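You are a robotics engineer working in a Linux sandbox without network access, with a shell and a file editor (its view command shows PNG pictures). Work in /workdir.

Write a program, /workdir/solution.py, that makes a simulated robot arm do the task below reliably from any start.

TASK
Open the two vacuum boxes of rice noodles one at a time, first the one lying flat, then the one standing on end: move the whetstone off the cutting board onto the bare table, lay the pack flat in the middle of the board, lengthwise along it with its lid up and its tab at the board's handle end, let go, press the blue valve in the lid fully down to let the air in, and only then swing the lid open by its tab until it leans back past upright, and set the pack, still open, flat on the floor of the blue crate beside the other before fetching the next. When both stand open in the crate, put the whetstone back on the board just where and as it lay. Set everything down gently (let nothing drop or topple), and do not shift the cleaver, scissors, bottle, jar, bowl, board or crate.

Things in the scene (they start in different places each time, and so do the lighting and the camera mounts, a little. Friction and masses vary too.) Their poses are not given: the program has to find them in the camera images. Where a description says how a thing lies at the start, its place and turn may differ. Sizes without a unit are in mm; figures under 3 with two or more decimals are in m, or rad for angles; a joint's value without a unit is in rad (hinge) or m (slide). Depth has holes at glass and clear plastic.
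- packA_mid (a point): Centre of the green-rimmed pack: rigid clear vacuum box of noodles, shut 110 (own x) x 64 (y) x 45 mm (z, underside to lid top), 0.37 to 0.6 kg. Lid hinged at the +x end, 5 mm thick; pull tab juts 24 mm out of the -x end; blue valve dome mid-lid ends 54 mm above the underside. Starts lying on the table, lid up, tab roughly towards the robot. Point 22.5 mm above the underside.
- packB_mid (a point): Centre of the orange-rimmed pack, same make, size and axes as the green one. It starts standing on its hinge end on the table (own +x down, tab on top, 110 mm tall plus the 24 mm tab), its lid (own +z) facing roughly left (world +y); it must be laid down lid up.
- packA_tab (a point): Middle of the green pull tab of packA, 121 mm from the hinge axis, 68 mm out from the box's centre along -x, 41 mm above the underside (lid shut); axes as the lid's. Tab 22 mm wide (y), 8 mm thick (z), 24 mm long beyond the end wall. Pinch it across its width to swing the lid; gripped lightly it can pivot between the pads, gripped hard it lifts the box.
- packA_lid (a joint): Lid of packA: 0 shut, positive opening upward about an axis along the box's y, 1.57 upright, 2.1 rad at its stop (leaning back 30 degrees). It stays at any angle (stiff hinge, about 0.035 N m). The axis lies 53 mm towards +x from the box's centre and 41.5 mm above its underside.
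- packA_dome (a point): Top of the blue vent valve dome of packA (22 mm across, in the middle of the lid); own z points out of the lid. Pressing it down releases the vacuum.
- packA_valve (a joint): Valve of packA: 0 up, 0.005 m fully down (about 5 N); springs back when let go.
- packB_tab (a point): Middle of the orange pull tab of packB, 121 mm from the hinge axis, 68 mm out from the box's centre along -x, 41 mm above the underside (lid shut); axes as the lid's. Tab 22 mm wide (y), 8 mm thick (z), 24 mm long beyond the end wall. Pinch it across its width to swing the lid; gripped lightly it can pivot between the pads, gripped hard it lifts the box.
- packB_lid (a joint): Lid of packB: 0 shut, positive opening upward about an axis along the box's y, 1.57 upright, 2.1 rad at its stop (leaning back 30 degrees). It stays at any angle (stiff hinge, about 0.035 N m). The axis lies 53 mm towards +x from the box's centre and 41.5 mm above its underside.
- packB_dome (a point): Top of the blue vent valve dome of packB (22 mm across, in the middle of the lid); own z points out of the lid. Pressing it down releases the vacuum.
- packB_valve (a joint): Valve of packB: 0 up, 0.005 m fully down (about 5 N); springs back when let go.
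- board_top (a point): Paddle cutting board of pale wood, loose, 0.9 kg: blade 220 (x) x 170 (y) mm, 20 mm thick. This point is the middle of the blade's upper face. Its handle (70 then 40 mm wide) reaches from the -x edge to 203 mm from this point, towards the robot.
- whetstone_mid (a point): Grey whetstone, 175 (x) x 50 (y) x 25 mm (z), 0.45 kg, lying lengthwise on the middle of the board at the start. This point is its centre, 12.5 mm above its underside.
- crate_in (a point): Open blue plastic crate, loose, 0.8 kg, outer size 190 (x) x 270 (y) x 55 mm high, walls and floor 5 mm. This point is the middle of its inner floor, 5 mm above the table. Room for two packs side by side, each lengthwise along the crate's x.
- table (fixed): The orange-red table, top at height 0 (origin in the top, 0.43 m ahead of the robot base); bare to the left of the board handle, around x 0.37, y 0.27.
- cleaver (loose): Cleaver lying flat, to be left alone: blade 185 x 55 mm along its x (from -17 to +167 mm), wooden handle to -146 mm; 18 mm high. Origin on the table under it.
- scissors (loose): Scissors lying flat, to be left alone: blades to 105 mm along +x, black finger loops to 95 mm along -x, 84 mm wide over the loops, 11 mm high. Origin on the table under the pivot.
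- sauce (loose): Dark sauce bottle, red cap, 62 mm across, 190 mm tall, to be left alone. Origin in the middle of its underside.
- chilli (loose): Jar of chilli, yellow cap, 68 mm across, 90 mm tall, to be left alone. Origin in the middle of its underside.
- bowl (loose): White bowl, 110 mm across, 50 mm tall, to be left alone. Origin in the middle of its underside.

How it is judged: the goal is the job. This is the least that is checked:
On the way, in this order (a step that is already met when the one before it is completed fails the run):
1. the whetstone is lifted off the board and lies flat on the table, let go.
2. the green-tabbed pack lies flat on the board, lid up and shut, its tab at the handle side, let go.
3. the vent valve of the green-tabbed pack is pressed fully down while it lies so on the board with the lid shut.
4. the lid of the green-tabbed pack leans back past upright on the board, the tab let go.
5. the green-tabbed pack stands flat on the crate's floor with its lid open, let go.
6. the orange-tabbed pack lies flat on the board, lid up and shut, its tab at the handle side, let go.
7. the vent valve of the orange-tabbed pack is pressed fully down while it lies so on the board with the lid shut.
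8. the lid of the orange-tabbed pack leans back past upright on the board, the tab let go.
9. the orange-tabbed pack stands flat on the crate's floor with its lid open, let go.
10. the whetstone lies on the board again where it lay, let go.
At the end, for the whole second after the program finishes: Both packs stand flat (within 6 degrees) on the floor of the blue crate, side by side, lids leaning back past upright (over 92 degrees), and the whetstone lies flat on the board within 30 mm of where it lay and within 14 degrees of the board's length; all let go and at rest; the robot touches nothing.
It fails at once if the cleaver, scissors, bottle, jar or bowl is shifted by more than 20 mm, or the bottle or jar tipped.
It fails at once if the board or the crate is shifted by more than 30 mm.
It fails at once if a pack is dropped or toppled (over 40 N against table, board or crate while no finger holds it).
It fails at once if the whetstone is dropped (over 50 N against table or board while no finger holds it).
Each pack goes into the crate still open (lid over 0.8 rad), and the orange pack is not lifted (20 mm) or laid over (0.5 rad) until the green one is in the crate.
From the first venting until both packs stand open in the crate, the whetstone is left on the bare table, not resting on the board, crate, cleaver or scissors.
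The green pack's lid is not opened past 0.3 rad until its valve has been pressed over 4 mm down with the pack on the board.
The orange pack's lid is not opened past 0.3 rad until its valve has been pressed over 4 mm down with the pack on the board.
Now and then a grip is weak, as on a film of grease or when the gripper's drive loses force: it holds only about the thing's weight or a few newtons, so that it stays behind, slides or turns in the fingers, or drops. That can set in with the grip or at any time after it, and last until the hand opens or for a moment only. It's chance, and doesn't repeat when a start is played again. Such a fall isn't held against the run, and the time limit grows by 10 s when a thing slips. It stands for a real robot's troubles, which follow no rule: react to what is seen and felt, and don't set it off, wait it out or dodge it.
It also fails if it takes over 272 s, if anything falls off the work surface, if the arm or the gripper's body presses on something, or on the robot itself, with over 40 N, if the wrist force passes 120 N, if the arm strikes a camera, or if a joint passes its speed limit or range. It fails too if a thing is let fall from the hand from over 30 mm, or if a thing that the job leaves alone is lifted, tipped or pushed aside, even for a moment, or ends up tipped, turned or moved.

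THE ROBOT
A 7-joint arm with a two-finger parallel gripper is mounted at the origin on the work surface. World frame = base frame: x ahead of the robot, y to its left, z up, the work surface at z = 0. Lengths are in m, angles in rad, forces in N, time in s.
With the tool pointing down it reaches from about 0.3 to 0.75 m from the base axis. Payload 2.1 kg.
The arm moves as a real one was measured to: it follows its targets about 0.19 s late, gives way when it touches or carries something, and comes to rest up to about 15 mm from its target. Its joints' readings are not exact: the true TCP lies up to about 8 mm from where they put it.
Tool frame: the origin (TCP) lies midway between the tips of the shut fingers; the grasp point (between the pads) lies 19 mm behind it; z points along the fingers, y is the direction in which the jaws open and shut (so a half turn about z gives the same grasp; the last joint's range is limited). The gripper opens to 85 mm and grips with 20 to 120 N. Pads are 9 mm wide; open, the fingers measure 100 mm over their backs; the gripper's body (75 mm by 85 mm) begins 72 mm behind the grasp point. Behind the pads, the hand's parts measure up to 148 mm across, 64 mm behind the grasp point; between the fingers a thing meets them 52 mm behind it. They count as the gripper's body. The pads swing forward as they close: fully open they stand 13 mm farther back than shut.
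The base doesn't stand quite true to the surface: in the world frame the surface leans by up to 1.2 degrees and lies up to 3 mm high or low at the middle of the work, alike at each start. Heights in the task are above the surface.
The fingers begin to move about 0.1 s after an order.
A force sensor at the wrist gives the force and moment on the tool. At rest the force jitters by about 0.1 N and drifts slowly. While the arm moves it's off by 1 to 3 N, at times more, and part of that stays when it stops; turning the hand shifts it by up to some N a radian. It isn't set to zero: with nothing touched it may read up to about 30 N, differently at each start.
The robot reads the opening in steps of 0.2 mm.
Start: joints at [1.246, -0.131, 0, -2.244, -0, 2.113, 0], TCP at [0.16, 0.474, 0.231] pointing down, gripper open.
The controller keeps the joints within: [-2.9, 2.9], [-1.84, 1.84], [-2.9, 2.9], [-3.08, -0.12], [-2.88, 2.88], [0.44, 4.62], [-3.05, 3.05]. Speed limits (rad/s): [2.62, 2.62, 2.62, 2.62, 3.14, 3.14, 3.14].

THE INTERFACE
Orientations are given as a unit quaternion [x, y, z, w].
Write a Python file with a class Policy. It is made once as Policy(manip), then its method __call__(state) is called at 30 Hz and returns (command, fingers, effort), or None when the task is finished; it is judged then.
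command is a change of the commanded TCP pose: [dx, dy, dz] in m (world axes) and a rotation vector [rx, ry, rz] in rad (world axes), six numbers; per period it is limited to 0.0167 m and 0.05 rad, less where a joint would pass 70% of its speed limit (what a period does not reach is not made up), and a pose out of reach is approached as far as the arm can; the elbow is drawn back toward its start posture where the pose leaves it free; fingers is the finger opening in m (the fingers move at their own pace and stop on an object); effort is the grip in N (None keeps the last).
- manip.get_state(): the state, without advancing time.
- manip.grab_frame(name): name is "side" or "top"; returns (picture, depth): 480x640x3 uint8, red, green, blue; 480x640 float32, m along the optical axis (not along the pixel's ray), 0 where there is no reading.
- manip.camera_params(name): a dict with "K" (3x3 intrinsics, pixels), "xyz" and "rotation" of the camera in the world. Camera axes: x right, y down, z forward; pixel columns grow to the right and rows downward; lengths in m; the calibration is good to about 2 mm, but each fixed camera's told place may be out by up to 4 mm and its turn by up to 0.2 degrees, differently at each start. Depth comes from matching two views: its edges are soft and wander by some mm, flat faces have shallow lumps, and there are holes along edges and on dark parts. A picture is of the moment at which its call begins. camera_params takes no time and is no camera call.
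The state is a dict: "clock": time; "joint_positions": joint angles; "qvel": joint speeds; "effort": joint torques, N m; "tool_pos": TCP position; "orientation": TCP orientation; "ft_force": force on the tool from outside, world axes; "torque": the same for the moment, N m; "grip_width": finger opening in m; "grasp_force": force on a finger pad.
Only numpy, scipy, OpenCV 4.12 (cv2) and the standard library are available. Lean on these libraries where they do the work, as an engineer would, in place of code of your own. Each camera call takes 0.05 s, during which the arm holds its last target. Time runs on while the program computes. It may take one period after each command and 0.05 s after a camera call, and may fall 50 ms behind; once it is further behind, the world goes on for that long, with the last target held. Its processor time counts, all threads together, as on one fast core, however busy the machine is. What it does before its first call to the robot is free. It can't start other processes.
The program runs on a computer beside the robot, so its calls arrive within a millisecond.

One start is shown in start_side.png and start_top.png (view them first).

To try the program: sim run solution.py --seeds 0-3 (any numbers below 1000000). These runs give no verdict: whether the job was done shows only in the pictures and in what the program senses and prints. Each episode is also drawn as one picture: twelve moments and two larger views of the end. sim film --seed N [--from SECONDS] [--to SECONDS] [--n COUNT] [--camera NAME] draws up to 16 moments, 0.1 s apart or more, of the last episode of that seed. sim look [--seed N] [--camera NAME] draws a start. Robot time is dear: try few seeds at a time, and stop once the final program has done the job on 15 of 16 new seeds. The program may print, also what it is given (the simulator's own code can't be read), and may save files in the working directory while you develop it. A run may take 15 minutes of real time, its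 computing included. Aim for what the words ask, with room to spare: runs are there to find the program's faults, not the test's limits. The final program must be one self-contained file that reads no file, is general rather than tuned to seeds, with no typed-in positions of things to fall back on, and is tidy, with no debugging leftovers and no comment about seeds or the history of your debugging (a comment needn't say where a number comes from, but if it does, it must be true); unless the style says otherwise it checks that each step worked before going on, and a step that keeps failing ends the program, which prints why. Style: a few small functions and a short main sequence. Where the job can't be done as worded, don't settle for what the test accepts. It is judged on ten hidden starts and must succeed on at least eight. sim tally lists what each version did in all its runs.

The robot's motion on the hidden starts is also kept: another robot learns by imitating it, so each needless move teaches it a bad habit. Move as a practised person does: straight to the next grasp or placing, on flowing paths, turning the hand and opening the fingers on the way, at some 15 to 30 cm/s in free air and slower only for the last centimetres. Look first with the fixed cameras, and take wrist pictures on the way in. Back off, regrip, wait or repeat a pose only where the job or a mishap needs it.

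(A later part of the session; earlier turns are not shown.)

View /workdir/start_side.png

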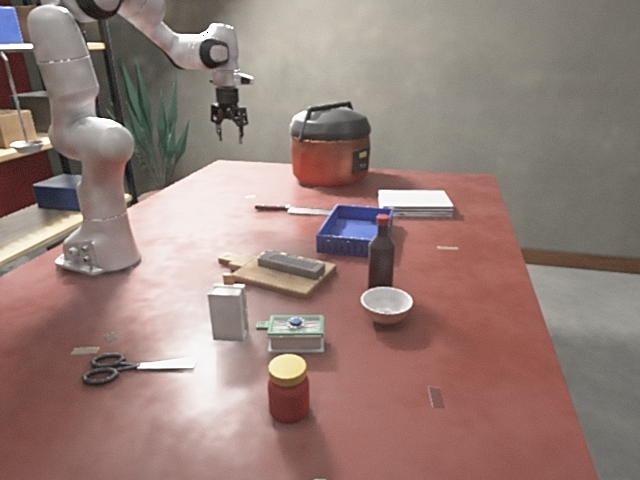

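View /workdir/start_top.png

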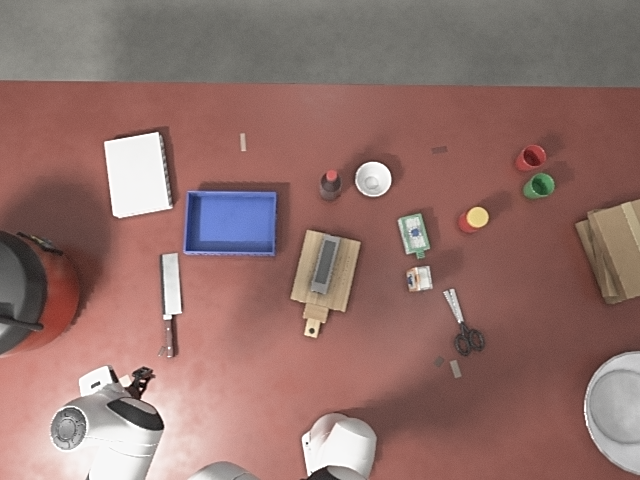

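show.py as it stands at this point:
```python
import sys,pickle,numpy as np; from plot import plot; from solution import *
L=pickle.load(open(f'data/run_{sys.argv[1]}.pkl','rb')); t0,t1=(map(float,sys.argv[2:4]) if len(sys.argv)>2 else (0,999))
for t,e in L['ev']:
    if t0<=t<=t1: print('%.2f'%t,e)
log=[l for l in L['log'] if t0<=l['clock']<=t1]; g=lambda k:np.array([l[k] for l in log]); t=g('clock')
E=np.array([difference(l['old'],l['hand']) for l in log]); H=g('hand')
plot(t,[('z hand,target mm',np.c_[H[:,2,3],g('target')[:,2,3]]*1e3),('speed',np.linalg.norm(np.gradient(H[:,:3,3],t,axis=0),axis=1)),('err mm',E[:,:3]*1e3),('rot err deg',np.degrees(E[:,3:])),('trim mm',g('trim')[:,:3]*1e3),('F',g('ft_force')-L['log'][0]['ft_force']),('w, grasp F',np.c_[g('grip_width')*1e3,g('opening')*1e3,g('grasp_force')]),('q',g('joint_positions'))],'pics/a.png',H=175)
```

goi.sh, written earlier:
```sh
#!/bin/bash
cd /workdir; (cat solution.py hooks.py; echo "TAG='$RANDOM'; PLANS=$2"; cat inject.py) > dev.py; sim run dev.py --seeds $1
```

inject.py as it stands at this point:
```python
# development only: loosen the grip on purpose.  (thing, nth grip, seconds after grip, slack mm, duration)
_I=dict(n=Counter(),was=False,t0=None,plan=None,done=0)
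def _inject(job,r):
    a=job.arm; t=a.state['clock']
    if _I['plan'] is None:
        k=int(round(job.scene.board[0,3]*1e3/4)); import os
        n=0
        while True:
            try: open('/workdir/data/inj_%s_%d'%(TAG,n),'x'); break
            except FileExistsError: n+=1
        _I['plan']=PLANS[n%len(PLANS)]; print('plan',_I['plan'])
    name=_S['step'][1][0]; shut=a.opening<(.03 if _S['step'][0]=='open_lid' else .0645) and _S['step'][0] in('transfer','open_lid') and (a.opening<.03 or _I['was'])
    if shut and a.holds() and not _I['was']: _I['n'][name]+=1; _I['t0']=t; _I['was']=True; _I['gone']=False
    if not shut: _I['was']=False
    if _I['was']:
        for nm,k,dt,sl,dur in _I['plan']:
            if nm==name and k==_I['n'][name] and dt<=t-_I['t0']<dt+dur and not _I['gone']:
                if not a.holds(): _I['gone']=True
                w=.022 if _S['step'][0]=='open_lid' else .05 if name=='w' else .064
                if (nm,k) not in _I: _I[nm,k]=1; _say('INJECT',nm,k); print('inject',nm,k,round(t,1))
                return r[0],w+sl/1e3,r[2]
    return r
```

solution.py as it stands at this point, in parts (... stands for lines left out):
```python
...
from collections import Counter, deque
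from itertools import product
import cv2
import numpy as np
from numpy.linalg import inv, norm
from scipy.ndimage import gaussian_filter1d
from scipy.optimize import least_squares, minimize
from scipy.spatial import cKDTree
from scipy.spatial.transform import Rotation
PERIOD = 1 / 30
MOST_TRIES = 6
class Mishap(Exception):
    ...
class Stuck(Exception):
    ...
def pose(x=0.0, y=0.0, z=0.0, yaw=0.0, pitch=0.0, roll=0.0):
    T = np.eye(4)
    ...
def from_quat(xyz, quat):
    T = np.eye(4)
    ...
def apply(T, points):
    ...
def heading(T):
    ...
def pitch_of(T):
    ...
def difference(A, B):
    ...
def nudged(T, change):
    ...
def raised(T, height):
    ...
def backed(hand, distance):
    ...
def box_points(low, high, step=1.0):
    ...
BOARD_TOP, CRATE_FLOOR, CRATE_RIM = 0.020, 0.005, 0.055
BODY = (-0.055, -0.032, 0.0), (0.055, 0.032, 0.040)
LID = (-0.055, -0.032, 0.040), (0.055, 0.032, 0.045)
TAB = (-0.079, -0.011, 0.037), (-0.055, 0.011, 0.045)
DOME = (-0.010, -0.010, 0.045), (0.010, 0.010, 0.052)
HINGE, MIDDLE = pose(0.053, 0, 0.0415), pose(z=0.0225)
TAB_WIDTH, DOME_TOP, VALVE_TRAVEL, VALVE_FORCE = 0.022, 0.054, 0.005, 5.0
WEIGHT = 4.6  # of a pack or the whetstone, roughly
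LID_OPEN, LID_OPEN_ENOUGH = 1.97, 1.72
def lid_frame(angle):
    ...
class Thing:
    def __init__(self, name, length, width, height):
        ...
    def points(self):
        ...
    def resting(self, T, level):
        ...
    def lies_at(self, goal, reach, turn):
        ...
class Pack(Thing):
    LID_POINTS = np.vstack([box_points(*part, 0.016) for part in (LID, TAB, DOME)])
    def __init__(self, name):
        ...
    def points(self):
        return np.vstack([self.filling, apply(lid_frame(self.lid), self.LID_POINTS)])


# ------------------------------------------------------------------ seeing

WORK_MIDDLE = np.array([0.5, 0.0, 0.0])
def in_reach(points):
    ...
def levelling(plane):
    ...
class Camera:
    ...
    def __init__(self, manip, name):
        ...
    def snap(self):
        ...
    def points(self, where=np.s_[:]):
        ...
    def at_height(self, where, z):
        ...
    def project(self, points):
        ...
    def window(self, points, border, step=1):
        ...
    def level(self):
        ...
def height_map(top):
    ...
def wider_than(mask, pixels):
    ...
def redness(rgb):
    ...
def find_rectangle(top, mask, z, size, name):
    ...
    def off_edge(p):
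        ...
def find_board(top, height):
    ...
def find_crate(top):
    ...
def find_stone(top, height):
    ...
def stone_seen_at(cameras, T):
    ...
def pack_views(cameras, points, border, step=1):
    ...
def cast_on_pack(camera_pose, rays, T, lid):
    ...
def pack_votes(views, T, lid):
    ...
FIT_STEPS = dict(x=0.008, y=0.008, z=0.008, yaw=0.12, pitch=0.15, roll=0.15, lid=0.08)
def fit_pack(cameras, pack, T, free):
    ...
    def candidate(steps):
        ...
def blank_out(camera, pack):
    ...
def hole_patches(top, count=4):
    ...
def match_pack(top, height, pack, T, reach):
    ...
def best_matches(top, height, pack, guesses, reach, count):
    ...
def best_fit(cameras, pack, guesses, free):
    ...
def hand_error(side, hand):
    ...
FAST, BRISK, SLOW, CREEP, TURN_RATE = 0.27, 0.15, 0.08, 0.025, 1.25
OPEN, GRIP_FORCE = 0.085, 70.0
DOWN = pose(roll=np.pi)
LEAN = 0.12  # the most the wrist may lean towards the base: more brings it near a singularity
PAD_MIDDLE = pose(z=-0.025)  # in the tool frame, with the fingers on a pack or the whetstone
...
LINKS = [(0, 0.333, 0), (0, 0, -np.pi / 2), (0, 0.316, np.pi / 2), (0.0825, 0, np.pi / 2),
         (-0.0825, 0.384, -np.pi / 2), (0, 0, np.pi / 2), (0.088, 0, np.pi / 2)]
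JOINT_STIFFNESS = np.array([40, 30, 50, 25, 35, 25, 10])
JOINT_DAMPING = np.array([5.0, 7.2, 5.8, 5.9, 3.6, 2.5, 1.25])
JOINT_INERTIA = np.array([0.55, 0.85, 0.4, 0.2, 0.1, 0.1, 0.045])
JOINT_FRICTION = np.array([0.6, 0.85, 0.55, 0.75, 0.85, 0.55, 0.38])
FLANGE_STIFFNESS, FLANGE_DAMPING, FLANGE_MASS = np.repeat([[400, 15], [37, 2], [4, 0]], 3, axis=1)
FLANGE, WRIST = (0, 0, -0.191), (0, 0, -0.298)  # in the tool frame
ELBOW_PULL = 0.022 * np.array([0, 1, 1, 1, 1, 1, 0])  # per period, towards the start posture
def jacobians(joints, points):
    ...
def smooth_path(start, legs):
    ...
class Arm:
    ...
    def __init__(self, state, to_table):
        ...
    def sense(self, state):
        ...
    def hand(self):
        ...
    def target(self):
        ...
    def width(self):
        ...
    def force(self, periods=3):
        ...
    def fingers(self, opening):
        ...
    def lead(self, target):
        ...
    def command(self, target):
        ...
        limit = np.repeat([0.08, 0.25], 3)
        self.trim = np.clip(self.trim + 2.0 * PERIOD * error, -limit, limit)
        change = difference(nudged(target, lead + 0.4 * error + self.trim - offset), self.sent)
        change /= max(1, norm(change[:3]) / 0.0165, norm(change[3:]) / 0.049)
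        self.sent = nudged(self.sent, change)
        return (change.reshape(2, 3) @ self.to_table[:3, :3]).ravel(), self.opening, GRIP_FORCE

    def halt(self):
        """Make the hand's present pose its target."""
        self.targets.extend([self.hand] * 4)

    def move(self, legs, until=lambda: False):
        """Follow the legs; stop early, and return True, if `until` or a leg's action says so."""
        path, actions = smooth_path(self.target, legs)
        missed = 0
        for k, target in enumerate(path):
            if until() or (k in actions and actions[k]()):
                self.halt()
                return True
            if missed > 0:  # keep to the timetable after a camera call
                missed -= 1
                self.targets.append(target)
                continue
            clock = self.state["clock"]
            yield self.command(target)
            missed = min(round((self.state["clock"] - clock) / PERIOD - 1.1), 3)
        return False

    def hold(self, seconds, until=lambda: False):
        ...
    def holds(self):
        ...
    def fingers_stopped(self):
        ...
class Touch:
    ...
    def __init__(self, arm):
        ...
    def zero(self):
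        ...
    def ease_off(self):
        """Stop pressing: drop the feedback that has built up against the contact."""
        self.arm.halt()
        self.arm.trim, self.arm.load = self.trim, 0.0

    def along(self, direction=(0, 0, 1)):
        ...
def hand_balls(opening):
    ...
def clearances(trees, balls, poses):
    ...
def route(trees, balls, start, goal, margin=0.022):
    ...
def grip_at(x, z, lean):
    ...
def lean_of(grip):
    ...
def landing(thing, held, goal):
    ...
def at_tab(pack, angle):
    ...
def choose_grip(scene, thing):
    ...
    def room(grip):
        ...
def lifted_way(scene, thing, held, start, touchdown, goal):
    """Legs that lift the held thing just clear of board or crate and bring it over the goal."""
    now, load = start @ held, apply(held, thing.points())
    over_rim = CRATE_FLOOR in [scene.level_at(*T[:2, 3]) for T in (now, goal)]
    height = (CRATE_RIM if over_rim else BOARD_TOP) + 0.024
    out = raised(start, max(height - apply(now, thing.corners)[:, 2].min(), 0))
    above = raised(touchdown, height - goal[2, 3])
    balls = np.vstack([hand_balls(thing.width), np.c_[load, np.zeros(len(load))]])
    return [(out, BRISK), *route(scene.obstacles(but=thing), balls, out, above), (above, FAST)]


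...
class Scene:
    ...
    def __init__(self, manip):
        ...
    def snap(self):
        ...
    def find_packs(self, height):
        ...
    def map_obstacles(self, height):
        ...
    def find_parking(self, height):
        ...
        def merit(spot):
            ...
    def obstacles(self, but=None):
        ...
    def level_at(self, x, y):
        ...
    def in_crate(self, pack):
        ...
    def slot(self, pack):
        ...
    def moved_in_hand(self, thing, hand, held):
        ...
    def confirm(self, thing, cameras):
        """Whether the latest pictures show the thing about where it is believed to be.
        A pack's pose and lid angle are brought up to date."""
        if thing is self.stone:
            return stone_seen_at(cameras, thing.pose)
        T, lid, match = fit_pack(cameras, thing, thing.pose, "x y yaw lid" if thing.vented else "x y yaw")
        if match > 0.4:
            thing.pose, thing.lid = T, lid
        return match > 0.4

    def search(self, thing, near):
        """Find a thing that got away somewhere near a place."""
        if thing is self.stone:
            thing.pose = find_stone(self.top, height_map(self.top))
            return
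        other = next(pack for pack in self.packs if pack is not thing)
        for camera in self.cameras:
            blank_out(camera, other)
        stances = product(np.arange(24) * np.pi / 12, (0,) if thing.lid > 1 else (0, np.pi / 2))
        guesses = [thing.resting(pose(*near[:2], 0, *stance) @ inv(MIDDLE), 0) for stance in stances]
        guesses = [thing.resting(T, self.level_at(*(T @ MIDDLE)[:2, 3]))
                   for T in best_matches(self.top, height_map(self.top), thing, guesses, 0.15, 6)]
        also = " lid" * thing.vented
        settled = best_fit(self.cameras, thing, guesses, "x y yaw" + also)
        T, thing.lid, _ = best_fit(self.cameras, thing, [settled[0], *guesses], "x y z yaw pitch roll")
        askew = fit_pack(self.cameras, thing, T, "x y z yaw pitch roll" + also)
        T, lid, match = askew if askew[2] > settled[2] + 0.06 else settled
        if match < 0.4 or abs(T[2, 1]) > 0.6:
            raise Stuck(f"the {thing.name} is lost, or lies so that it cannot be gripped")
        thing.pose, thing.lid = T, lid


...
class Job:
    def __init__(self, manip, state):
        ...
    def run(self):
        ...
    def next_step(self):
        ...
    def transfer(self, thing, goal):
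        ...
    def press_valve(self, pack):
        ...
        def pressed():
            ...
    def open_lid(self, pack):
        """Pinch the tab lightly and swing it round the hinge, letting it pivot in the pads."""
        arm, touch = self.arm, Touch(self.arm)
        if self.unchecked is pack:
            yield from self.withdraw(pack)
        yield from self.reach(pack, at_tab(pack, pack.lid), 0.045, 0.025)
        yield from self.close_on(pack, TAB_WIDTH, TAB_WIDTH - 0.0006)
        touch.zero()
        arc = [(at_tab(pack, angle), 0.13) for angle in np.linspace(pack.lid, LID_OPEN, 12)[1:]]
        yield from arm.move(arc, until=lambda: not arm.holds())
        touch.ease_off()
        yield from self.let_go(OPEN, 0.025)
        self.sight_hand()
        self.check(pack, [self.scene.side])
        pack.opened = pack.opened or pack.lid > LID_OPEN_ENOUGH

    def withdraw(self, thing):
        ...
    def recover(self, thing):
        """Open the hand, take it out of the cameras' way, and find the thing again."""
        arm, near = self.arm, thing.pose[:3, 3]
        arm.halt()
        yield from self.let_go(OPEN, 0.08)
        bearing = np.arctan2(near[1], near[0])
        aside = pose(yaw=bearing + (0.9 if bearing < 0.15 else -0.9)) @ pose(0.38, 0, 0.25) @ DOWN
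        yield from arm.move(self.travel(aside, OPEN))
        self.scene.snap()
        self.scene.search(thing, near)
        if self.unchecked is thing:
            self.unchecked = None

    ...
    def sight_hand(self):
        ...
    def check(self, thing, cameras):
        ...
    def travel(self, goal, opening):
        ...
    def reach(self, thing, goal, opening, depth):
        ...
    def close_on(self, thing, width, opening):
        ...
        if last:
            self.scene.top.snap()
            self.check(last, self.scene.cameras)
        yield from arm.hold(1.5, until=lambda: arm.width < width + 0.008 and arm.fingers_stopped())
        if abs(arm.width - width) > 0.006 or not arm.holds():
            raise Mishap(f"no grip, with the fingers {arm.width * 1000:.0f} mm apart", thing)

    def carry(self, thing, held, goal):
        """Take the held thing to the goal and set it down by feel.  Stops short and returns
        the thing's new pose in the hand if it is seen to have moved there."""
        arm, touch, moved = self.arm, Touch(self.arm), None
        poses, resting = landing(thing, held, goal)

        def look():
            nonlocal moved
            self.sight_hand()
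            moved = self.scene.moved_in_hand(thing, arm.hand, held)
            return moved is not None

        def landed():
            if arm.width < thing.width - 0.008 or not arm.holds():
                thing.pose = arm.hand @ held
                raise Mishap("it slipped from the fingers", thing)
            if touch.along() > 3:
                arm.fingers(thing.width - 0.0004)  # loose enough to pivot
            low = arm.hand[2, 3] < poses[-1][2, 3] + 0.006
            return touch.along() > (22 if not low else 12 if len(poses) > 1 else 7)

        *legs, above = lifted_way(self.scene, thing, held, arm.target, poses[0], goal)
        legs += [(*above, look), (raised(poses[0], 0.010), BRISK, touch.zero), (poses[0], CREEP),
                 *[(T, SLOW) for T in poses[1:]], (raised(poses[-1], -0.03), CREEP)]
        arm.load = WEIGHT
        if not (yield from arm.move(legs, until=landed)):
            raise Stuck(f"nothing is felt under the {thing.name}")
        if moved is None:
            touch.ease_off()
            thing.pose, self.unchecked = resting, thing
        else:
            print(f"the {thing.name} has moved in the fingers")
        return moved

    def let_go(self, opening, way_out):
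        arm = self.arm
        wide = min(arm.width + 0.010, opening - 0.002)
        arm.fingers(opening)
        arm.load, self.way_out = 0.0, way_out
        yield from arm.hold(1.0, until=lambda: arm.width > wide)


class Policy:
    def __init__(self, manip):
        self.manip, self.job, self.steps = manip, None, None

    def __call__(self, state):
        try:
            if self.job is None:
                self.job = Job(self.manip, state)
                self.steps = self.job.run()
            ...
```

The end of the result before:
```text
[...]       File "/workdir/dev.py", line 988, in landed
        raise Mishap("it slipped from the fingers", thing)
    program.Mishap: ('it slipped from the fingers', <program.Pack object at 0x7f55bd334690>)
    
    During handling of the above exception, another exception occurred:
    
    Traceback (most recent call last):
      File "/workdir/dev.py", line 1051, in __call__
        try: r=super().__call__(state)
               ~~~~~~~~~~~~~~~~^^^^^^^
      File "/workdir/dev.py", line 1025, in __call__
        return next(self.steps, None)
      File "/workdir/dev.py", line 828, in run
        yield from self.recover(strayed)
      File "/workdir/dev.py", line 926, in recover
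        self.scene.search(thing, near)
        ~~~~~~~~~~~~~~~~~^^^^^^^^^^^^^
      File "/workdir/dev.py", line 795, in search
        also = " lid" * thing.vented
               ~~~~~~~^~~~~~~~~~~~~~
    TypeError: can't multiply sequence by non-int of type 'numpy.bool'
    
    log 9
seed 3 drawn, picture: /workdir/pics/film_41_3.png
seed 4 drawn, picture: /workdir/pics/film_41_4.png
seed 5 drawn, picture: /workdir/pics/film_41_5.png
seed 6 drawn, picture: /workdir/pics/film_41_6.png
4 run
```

```bash
cd /workdir; for n in 9 10 11; do echo == $n; python3 show.py $n 30 99 | grep -E "STEP|INJ" | tr '\n' ' '; done; python3 show.py 9 30 60 | grep -v hand | cut -c1-170
```

View /workdir/pics/a.png

```text
== 9
33.79 INJECT o 1 36.94 STEP ('transfer', 'orange pack') 43.94 STEP ('press_valve', 'orange pack') 46.16 STEP ('open_lid', 'orange pack') 50.76 STEP ('transfer', 'orange pack') == 10
32.91 STEP ('transfer', 'orange pack') 37.98 INJECT o 1 42.84 STEP ('transfer', 'orange pack') 51.43 STEP ('press_valve', 'orange pack') 53.68 STEP ('open_lid', 'orange pack') 58.28 STEP ('transfer', 'orange pack') 63.82 STEP ('transfer', 'whetstone') 69.55 STEP ('withdraw', 'whetstone') 70.42 STEP None == 11
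34.52 STEP ('transfer', 'green pack') 40.73 STEP ('transfer', 'orange pack') 45.30 INJECT o 1 48.68 STEP ('transfer', 'orange pack') 56.48 STEP ('transfer', 'orange pack') 64.74 STEP ('press_valve', 'orange pack') 67.06 STEP ('open_lid', 'orange pack') 71.66 STEP ('transfer', 'orange pack') 77.39 STEP ('transfer', 'whetstone') 82.72 STEP ('withdraw', 'whetstone') 83.59 STEP None 32.03   fit green pack ['top', 'side'] x y yaw lid [575.8 337.2   5.    0.2  -0.    0. ] d [ 1.8 -1.   0.   0.4  0.   0. ] lid 1.94 match 0.70 cpu 0.060
33.79 INJECT o 1
36.94   fit orange pack ['top', 'side'] x y yaw [ 502.8 -193.1    0.    39.2   -0.     0. ] d [ 0.8  0.3  0.  -5.8  0.   0. ] lid 0.00 match 0.80 cpu 0.036
36.94   fit orange pack ['top', 'side'] x y yaw [ 502.5 -193.2    0.  -140.7   -0.     0. ] d [ 0.5  0.2  0.  -5.7  0.   0. ] lid 0.00 match 0.73 cpu 0.042
36.94   fit orange pack ['top', 'side'] x y yaw [ 502.8 -193.2    0.    38.7   -0.     0. ] d [0.8 3.3 0.  8.7 0.  0. ] lid 0.00 match 0.79 cpu 0.036
36.94   fit orange pack ['top', 'side'] x y yaw [ 502.6 -193.2    0.  -141.    -0.     0. ] d [0.6 3.4 0.  9.  0.  0. ] lid 0.00 match 0.73 cpu 0.039
36.94   fit orange pack ['top', 'side'] x y yaw [ 502.5 -193.2    0.  -140.3   -0.     0. ] d [  0.5   3.2   0.  -20.3   0.    0. ] lid 0.00 match 0.73 cpu 0.040
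36.94   fit orange pack ['top', 'side'] x y yaw [ 502.5 -193.     0.    39.4   -0.     0. ] d [  0.5   0.3   0.  -20.6   0.    0. ] lid 0.00 match 0.79 cpu 0.048
36.94   fit orange pack ['top', 'side'] x y z yaw pitch roll [ 502.9 -192.6   -0.6   38.8   -0.2   -0.5] d [ 0.1  0.5 -0.6 -0.4 -0.2 -0.5] lid 0.00 match 0.80 cpu 0.072
36.94   fit orange pack ['top', 'side'] x y z yaw pitch roll [ 502.7 -193.1   -0.2   38.9   -0.1   -0.2] d [ 0.7  0.3 -0.2 -6.1 -0.1 -0.2] lid 0.00 match 0.80 cpu 0.112
36.94   fit orange pack ['top', 'side'] x y z yaw pitch roll [ 503.1 -193.9   -1.5 -141.    -0.4    2. ] d [ 1.1 -0.5 -1.5 -6.  -0.4  2. ] lid 0.00 match 0.73 cpu 0.088
36.94   fit orange pack ['top', 'side'] x y z yaw pitch roll [ 502.9 -193.2   -0.9   39.1    0.1   -0.9] d [ 0.9  3.3 -0.9  9.1  0.1 -0.9] lid 0.00 match 0.81 cpu 0.100
36.94   fit orange pack ['top', 'side'] x y z yaw pitch roll [ 502.7 -193.    -0.7 -140.9    0.1    0.6] d [ 0.7  3.6 -0.7  9.1  0.1  0.6] lid 0.00 match 0.74 cpu 0.068
36.94   fit orange pack ['top', 'side'] x y z yaw pitch roll [ 503.7 -192.6   -2.  -140.1    2.     0.1] d [  1.7   3.8  -2.  -20.1   2.    0.1] lid 0.00 match 0.71 cpu 0
36.94   fit orange pack ['top', 'side'] x y z yaw pitch roll [ 502.5 -193.4   -0.9   39.2    0.6   -0.9] d [  0.5  -0.1  -0.9 -20.8   0.6  -0.9] lid 0.00 match 0.81 cpu 0
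36.94   fit orange pack ['top', 'side'] x y z yaw pitch roll [ 502.5 -192.8   -0.9   38.7    0.2   -0.4] d [-0.4  0.4  0.  -0.4  0.1  0.5] lid 0.00 match 0.80 cpu 0.064
36.94 STEP ('transfer', 'orange pack')
42.83   fit orange pack ['side'] x z pitch [492.7 -21.9  56.6  -4.6  -0.2  -0.1] d [-1.7  0.1  0.   0.  -0.1  0. ] lid 0.00 match 0.62 cpu 0.016
43.94 STEP ('press_valve', 'orange pack')
44.91   fit orange pack ['side'] x y yaw [493.3  -0.1  20.  -10.3  -0.    0. ] d [-1.9 -1.4  0.  -0.3  0.   0. ] lid 0.00 match 0.69 cpu 0.020
46.16 STEP ('open_lid', 'orange pack')
50.76   fit orange pack ['side'] x y yaw lid [493.9   0.2  20.   -9.3  -0.    0. ] d [0.6 0.3 0.  1.  0.  0. ] lid 1.93 match 0.66 cpu 0.044
50.76 STEP ('transfer', 'orange pack')
```

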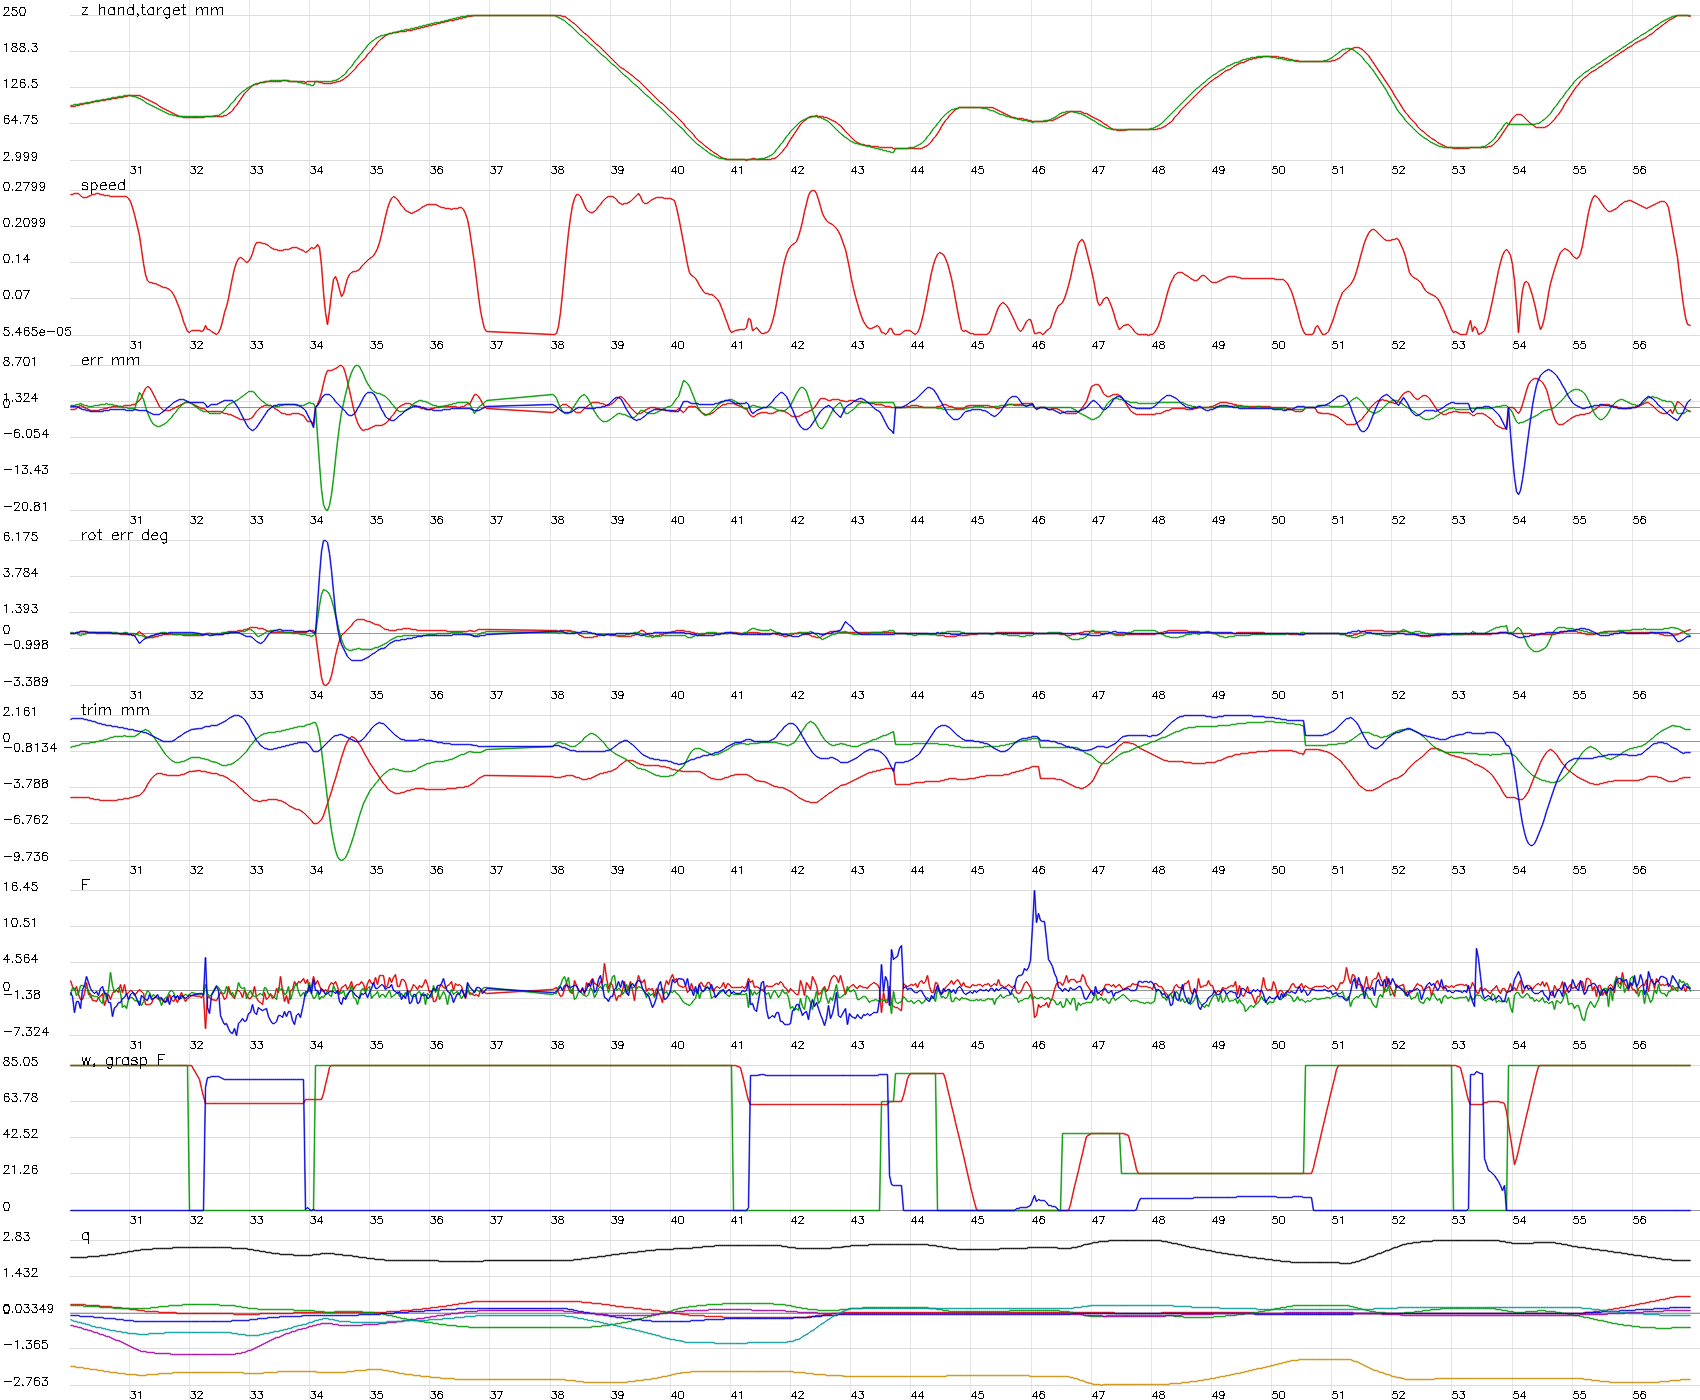

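```bash
cd /workdir; python3 show.py 11 50 58 | grep -v hand | cut -c1-170 | tail -3; cp pics/a.png pics/c.png; python3 show.py 10 36 43 | cut -c1-170|head -8; sim film --seed 3 --from 52.2 --to 54.4 --n 12 --camera side
```

View /workdir/pics/c.png

View /workdir/pics/a.png

```text
56.48   fit orange pack ['top', 'side'] x y z yaw pitch roll [ 540.  -309.5   56.4  -53.5   90.8    0. ] d [ 2.2  4.7  1.4 -8.5  0.8  0. ] lid 0.00 match 0.51 cpu 0.085
56.48   fit orange pack ['top', 'side'] x y z yaw pitch roll [ 556.4 -341.2   54.8  111.9   90.2    0.1] d [0. 0. 0. 0. 0. 0.] lid 0.00 match 0.92 cpu 0.072
56.48 STEP ('transfer', 'orange pack')
36.73   hand [-4.9  2.4 -5.7] at [ 0.506 -0.23   0.076]
36.73   fit green pack ['top', 'side'] x y yaw lid [637.  337.1   5.  -11.2  -0.    0. ] d [ 3.2 -1.   0.  -1.1  0.   0. ] lid 1.93 match 0.70 cpu 0.083
37.98 INJECT o 1
39.35   hand [-2.8  2.8 -5.5] at [0.537 0.019 0.119]
39.35   fit orange pack ['side'] x z pitch [500.8  21.3  75.2  -5.   88.1  -3.6] d [ -5.2   0.5 -31.8  -0.2  -3.    0. ] lid 0.00 match 0.70 cpu 0.028
42.56   hand [-4.1  0.6 -5.6] at [0.242 0.288 0.248]
42.84   fit orange pack ['top', 'side'] x y yaw [506.7  27.   75.   -3.9  90.    0. ] d [-2.3  1.5  0.  -3.9  0.   0. ] lid 0.00 match 0.76 cpu 0.032
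42.84   fit orange pack ['top', 'side'] x y yaw [506.7  27.1  75.   -3.8  90.    0. ] d [ -6.1  10.5   0.  -18.8   0.    0. ] lid 0.00 match 0.76 cpu 0.043
picture: /workdir/pics/part_2_3.png
```

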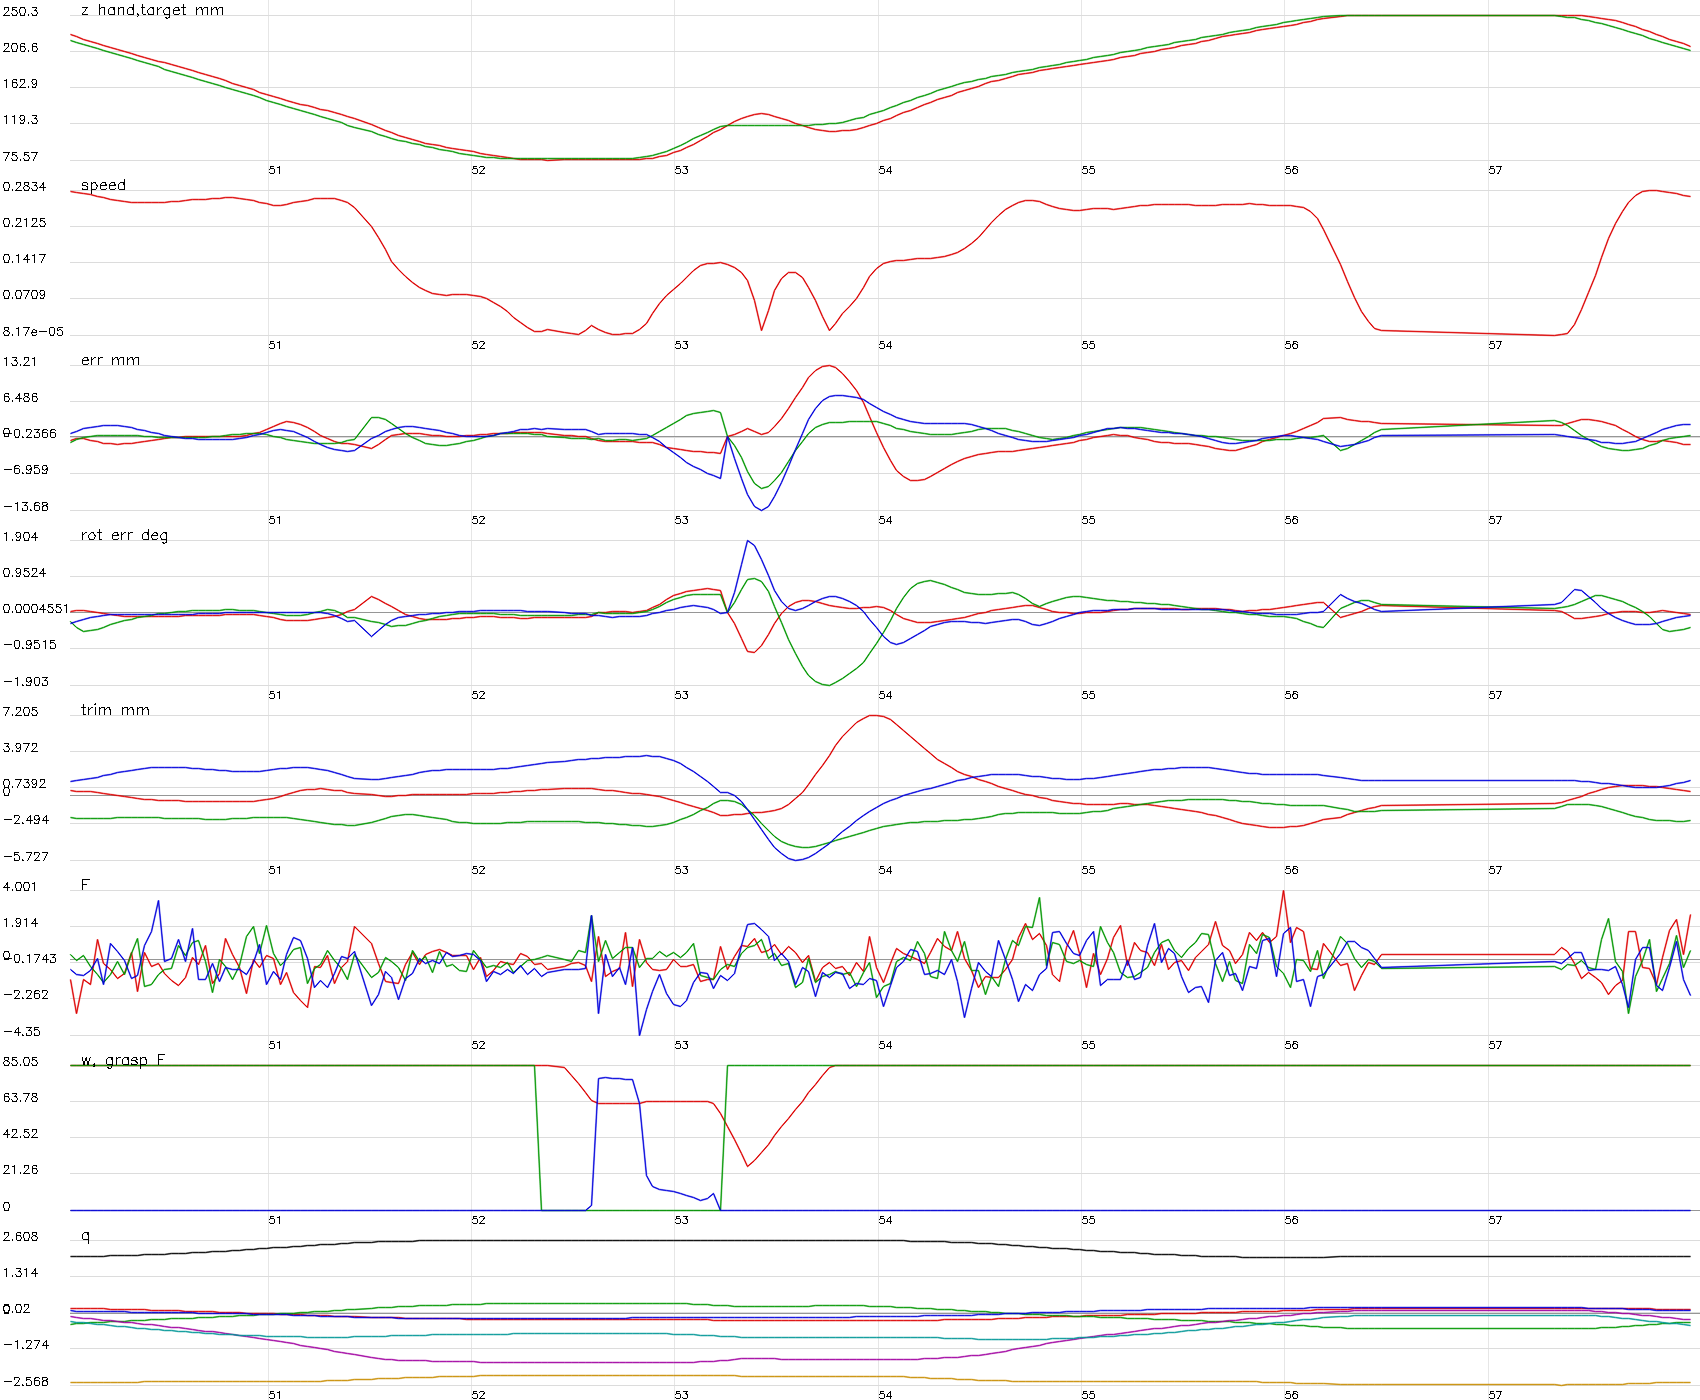

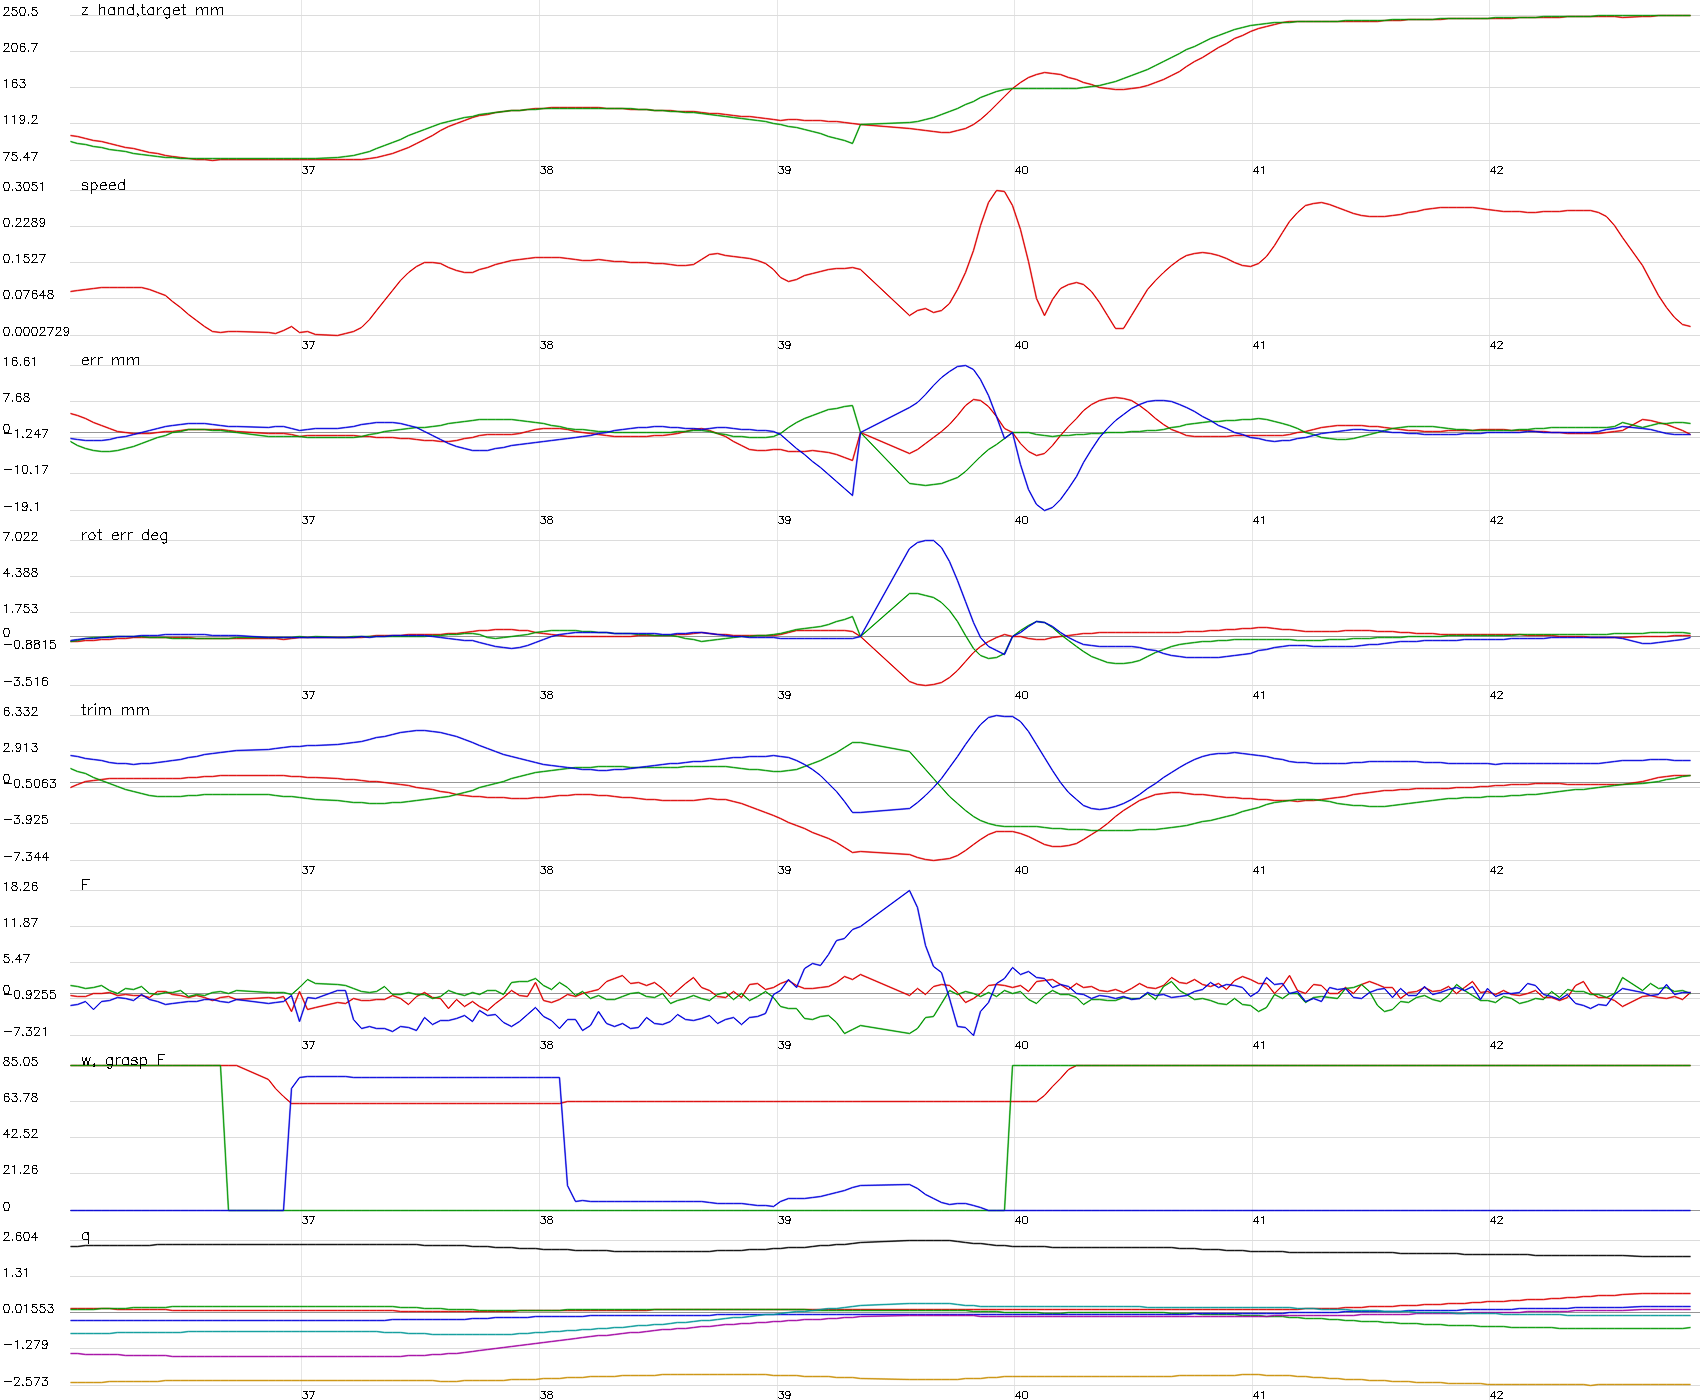

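```bash
cd /workdir; python3 - <<'E'
s=open('solution.py').read()
a=s.index('    def carry(self'); b=s.index('    def let_go')
s=s[:a]+'''    def carry(self, thing, held, goal):
        """Take the held thing to the goal and set it down by feel.  Stops short and returns
        the thing's new pose in the hand if it is seen to have moved there."""
        arm, start, touch, moved = self.arm, self.arm.target, Touch(self.arm), None
        poses, resting = landing(thing, held, goal)

        def look():
            nonlocal moved
            self.sight_hand()
            moved = self.scene.moved_in_hand(thing, arm.hand, held)
            return moved is not None

        def gives_way():
            lifted = difference(arm.hand @ held @ MIDDLE, thing.pose @ MIDDLE)[:3]
            return norm(lifted) < 0.012 and arm.opening == 0 and arm.pad_forces[-1] < GRIP_FORCE / 2

        def landed():
            if arm.width < thing.width - 0.008 or not arm.holds():
                thing.pose = arm.hand @ held
                raise Mishap("it slipped from the fingers", thing)
            if touch.along() > 3:
                arm.fingers(thing.width - 0.0004)  # loose enough to pivot
            low = arm.hand[2, 3] < poses[-1][2, 3] + 0.006
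            return touch.along() > (22 if not low else 12 if len(poses) > 1 else 7)

        *legs, above = lifted_way(self.scene, thing, held, start, poses[0], goal)
        legs += [(*above, look), (raised(poses[0], 0.010), BRISK, touch.zero), (poses[0], CREEP),
                 *[(T, SLOW) for T in poses[1:]], (raised(poses[-1], -0.03), CREEP)]
        arm.load = WEIGHT
        if not (yield from arm.move(legs, until=lambda: gives_way() or landed())):
            raise Stuck(f"nothing is felt under the {thing.name}")
        if moved is not None:
            print(f"the {thing.name} has moved in the fingers")
            return moved
        if gives_way():
            print(f"the grip on the {thing.name} gave way at the lift")
            touch.zero()
            arm.load = 0.0
            yield from arm.move([(start, SLOW)], until=lambda: touch.along() > 8)
        else:
            thing.pose = resting
        touch.ease_off()
        self.unchecked = thing
        return None

'''+s[b:]
s=s.replace('''                self.halt()
                return True''','''                self.halt(self.target)
                return True''').replace('''    def halt(self):
        """Make the hand's present pose its target."""
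        self.targets.extend([self.hand] * 4)''','''    def halt(self, at):
        self.targets.extend([at] * 4)''').replace("self.arm.halt()\n","self.arm.halt(self.arm.hand)\n").replace("        arm.halt()\n","")
s=s.replace('''    above = raised(touchdown, height - goal[2, 3])
''','''    above = raised(touchdown, height - goal[2, 3])
    if abs(pitch_of(above @ held)) > 0.3:  # leave it room to swing down, should the grip weaken
        swing = norm(apply(inv(PAD_MIDDLE) @ held, thing.corners)[:, ::2], axis=1).max()
        above = raised(above, max(height - 0.012 + swing - (above @ PAD_MIDDLE)[2, 3], 0))
''')
s=s.replace('''        also = " lid" * thing.vented
        settled = best_fit(self.cameras, thing, guesses, "x y yaw" + also)
        T, thing.lid, _ = best_fit(self.cameras, thing, [settled[0], *guesses], "x y z yaw pitch roll")
        askew = fit_pack(self.cameras, thing, T, "x y z yaw pitch roll" + also)
        T, lid, match = askew if askew[2] > settled[2] + 0.06 else settled
''','''        settled = best_fit(self.cameras, thing, guesses, "x y yaw" + thing.lid_freedom())
        T = best_fit(self.cameras, thing, [settled[0], *guesses[:3]], "x y z yaw pitch roll")[0]
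        askew = fit_pack(self.cameras, thing, T, "x y z yaw pitch roll" + thing.lid_freedom())
        T, lid, match = askew if askew[2] > settled[2] + 0.06 else settled
''').replace('"x y yaw lid" if thing.vented else "x y yaw"','"x y yaw" + thing.lid_freedom()').replace('''apply(lid_frame(self.lid), self.LID_POINTS)])
''','''apply(lid_frame(self.lid), self.LID_POINTS)])

    def lid_freedom(self):
        return " lid" if self.vented else ""
''')
s=s.replace('''        yield from arm.move(arc, until=lambda: not arm.holds())
''','''        if (yield from arm.move(arc, until=lambda: not arm.holds())):
            print(f"the tab of the {pack.name} slipped from the fingers")
''')
open('solution.py','w').write(s)
E
sed -i "s/if shut and a.holds() and not _I\['was'\]:/if shut and a.holds() and a.width>.018 and abs(a.width-(.022 if _S['step'][0]=='open_lid' else .05 if name=='w' else .064))<.005 and not _I['was']:/" inject.py
./goi.sh 7-10 "[[('w',1,.2,-.1,9),('g',2,1.2,2,9),('g',4,1.0,1,9),('o',1,1.0,-.15,9)],[('g',1,1.1,1,9),('g',4,1.75,1,9),('o',1,.2,-.1,9),('w',2,1.4,1,9)],[('g',3,1.45,1,9),('o',1,2.1,1,9)],[('g',2,.6,2,9),('o',1,1.0,1,9),('o',4,1.6,1,9)]]"
```

```text
seed 7: ran (79.78 s, 2.18 s of it while the program computed)
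  peaks (forces smoothed over 0.04 s; joint_speed as a share of its limit): {'wrist_N': 21.73, 'joint_speed': 0.41}
  printed:
    plan [('w', 1, 0.2, -0.1, 9), ('g', 2, 1.2, 2, 9), ('g', 4, 1.0, 1, 9), ('o', 1, 1.0, -0.15, 9)]
    inject w 1 4.5
    the grip on the whetstone gave way at the lift
    inject g 2 21.9
    the tab of the green pack slipped from the fingers
    inject g 4 29.5
    transfer (green pack): it slipped from the fingers
    inject o 1 45.5
    transfer (orange pack): the fingers met something on the way in
    log 14
seed 8: ran (82.78 s, 2.0 s of it while the program computed)
  peaks (forces smoothed over 0.04 s; joint_speed as a share of its limit): {'wrist_N': 16.81, 'joint_speed': 0.42}
  printed:
    plan [('g', 1, 1.1, 1, 9), ('g', 4, 1.75, 1, 9), ('o', 1, 0.2, -0.1, 9), ('w', 2, 1.4, 1, 9)]
    inject g 1 11.4
    transfer (green pack): it slipped from the fingers
    inject g 4 33.2
    transfer (green pack): it slipped from the fingers
    inject o 1 47.9
    the grip on the orange pack gave way at the lift
    inject w 2 72.2
    transfer (whetstone): it slipped from the fingers
    log 15
seed 9: ran (68.56 s, 2.56 s of it while the program computed)
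  peaks (forces smoothed over 0.04 s; joint_speed as a share of its limit): {'wrist_N': 12.93, 'joint_speed': 0.68}
  printed:
    plan [('g', 2, 0.6, 2, 9), ('o', 1, 1.0, 1, 9), ('o', 4, 1.6, 1, 9)]
    inject g 2 17.2
    the tab of the green pack slipped from the fingers
    inject o 1 33.1
    transfer (orange pack): it slipped from the fingers
    inject o 4 55.3
    transfer (orange pack): it slipped from the fingers
    open_lid (orange pack): no grip, with the fingers 21 mm apart
    Stopped: the orange pack is lost, or lies so that it cannot be gripped
    log 13
seed 10: ran (64.68 s, 1.72 s of it while the program computed)
  peaks (forces smoothed over 0.04 s; joint_speed as a share of its limit): {'wrist_N': 13.16, 'joint_speed': 0.45}
  printed:
    plan [('g', 3, 1.45, 1, 9), ('o', 1, 2.1, 1, 9)]
    inject g 3 24.9
    transfer (green pack): it slipped from the fingers
    inject o 1 34.7
    transfer (orange pack): it slipped from the fingers
    log 12
seed 7 drawn, picture: /workdir/pics/film_45_7.png
seed 8 drawn, picture: /workdir/pics/film_45_8.png
seed 9 drawn, picture: /workdir/pics/film_45_9.png
seed 10 drawn, picture: /workdir/pics/film_45_10.png
4 run
```

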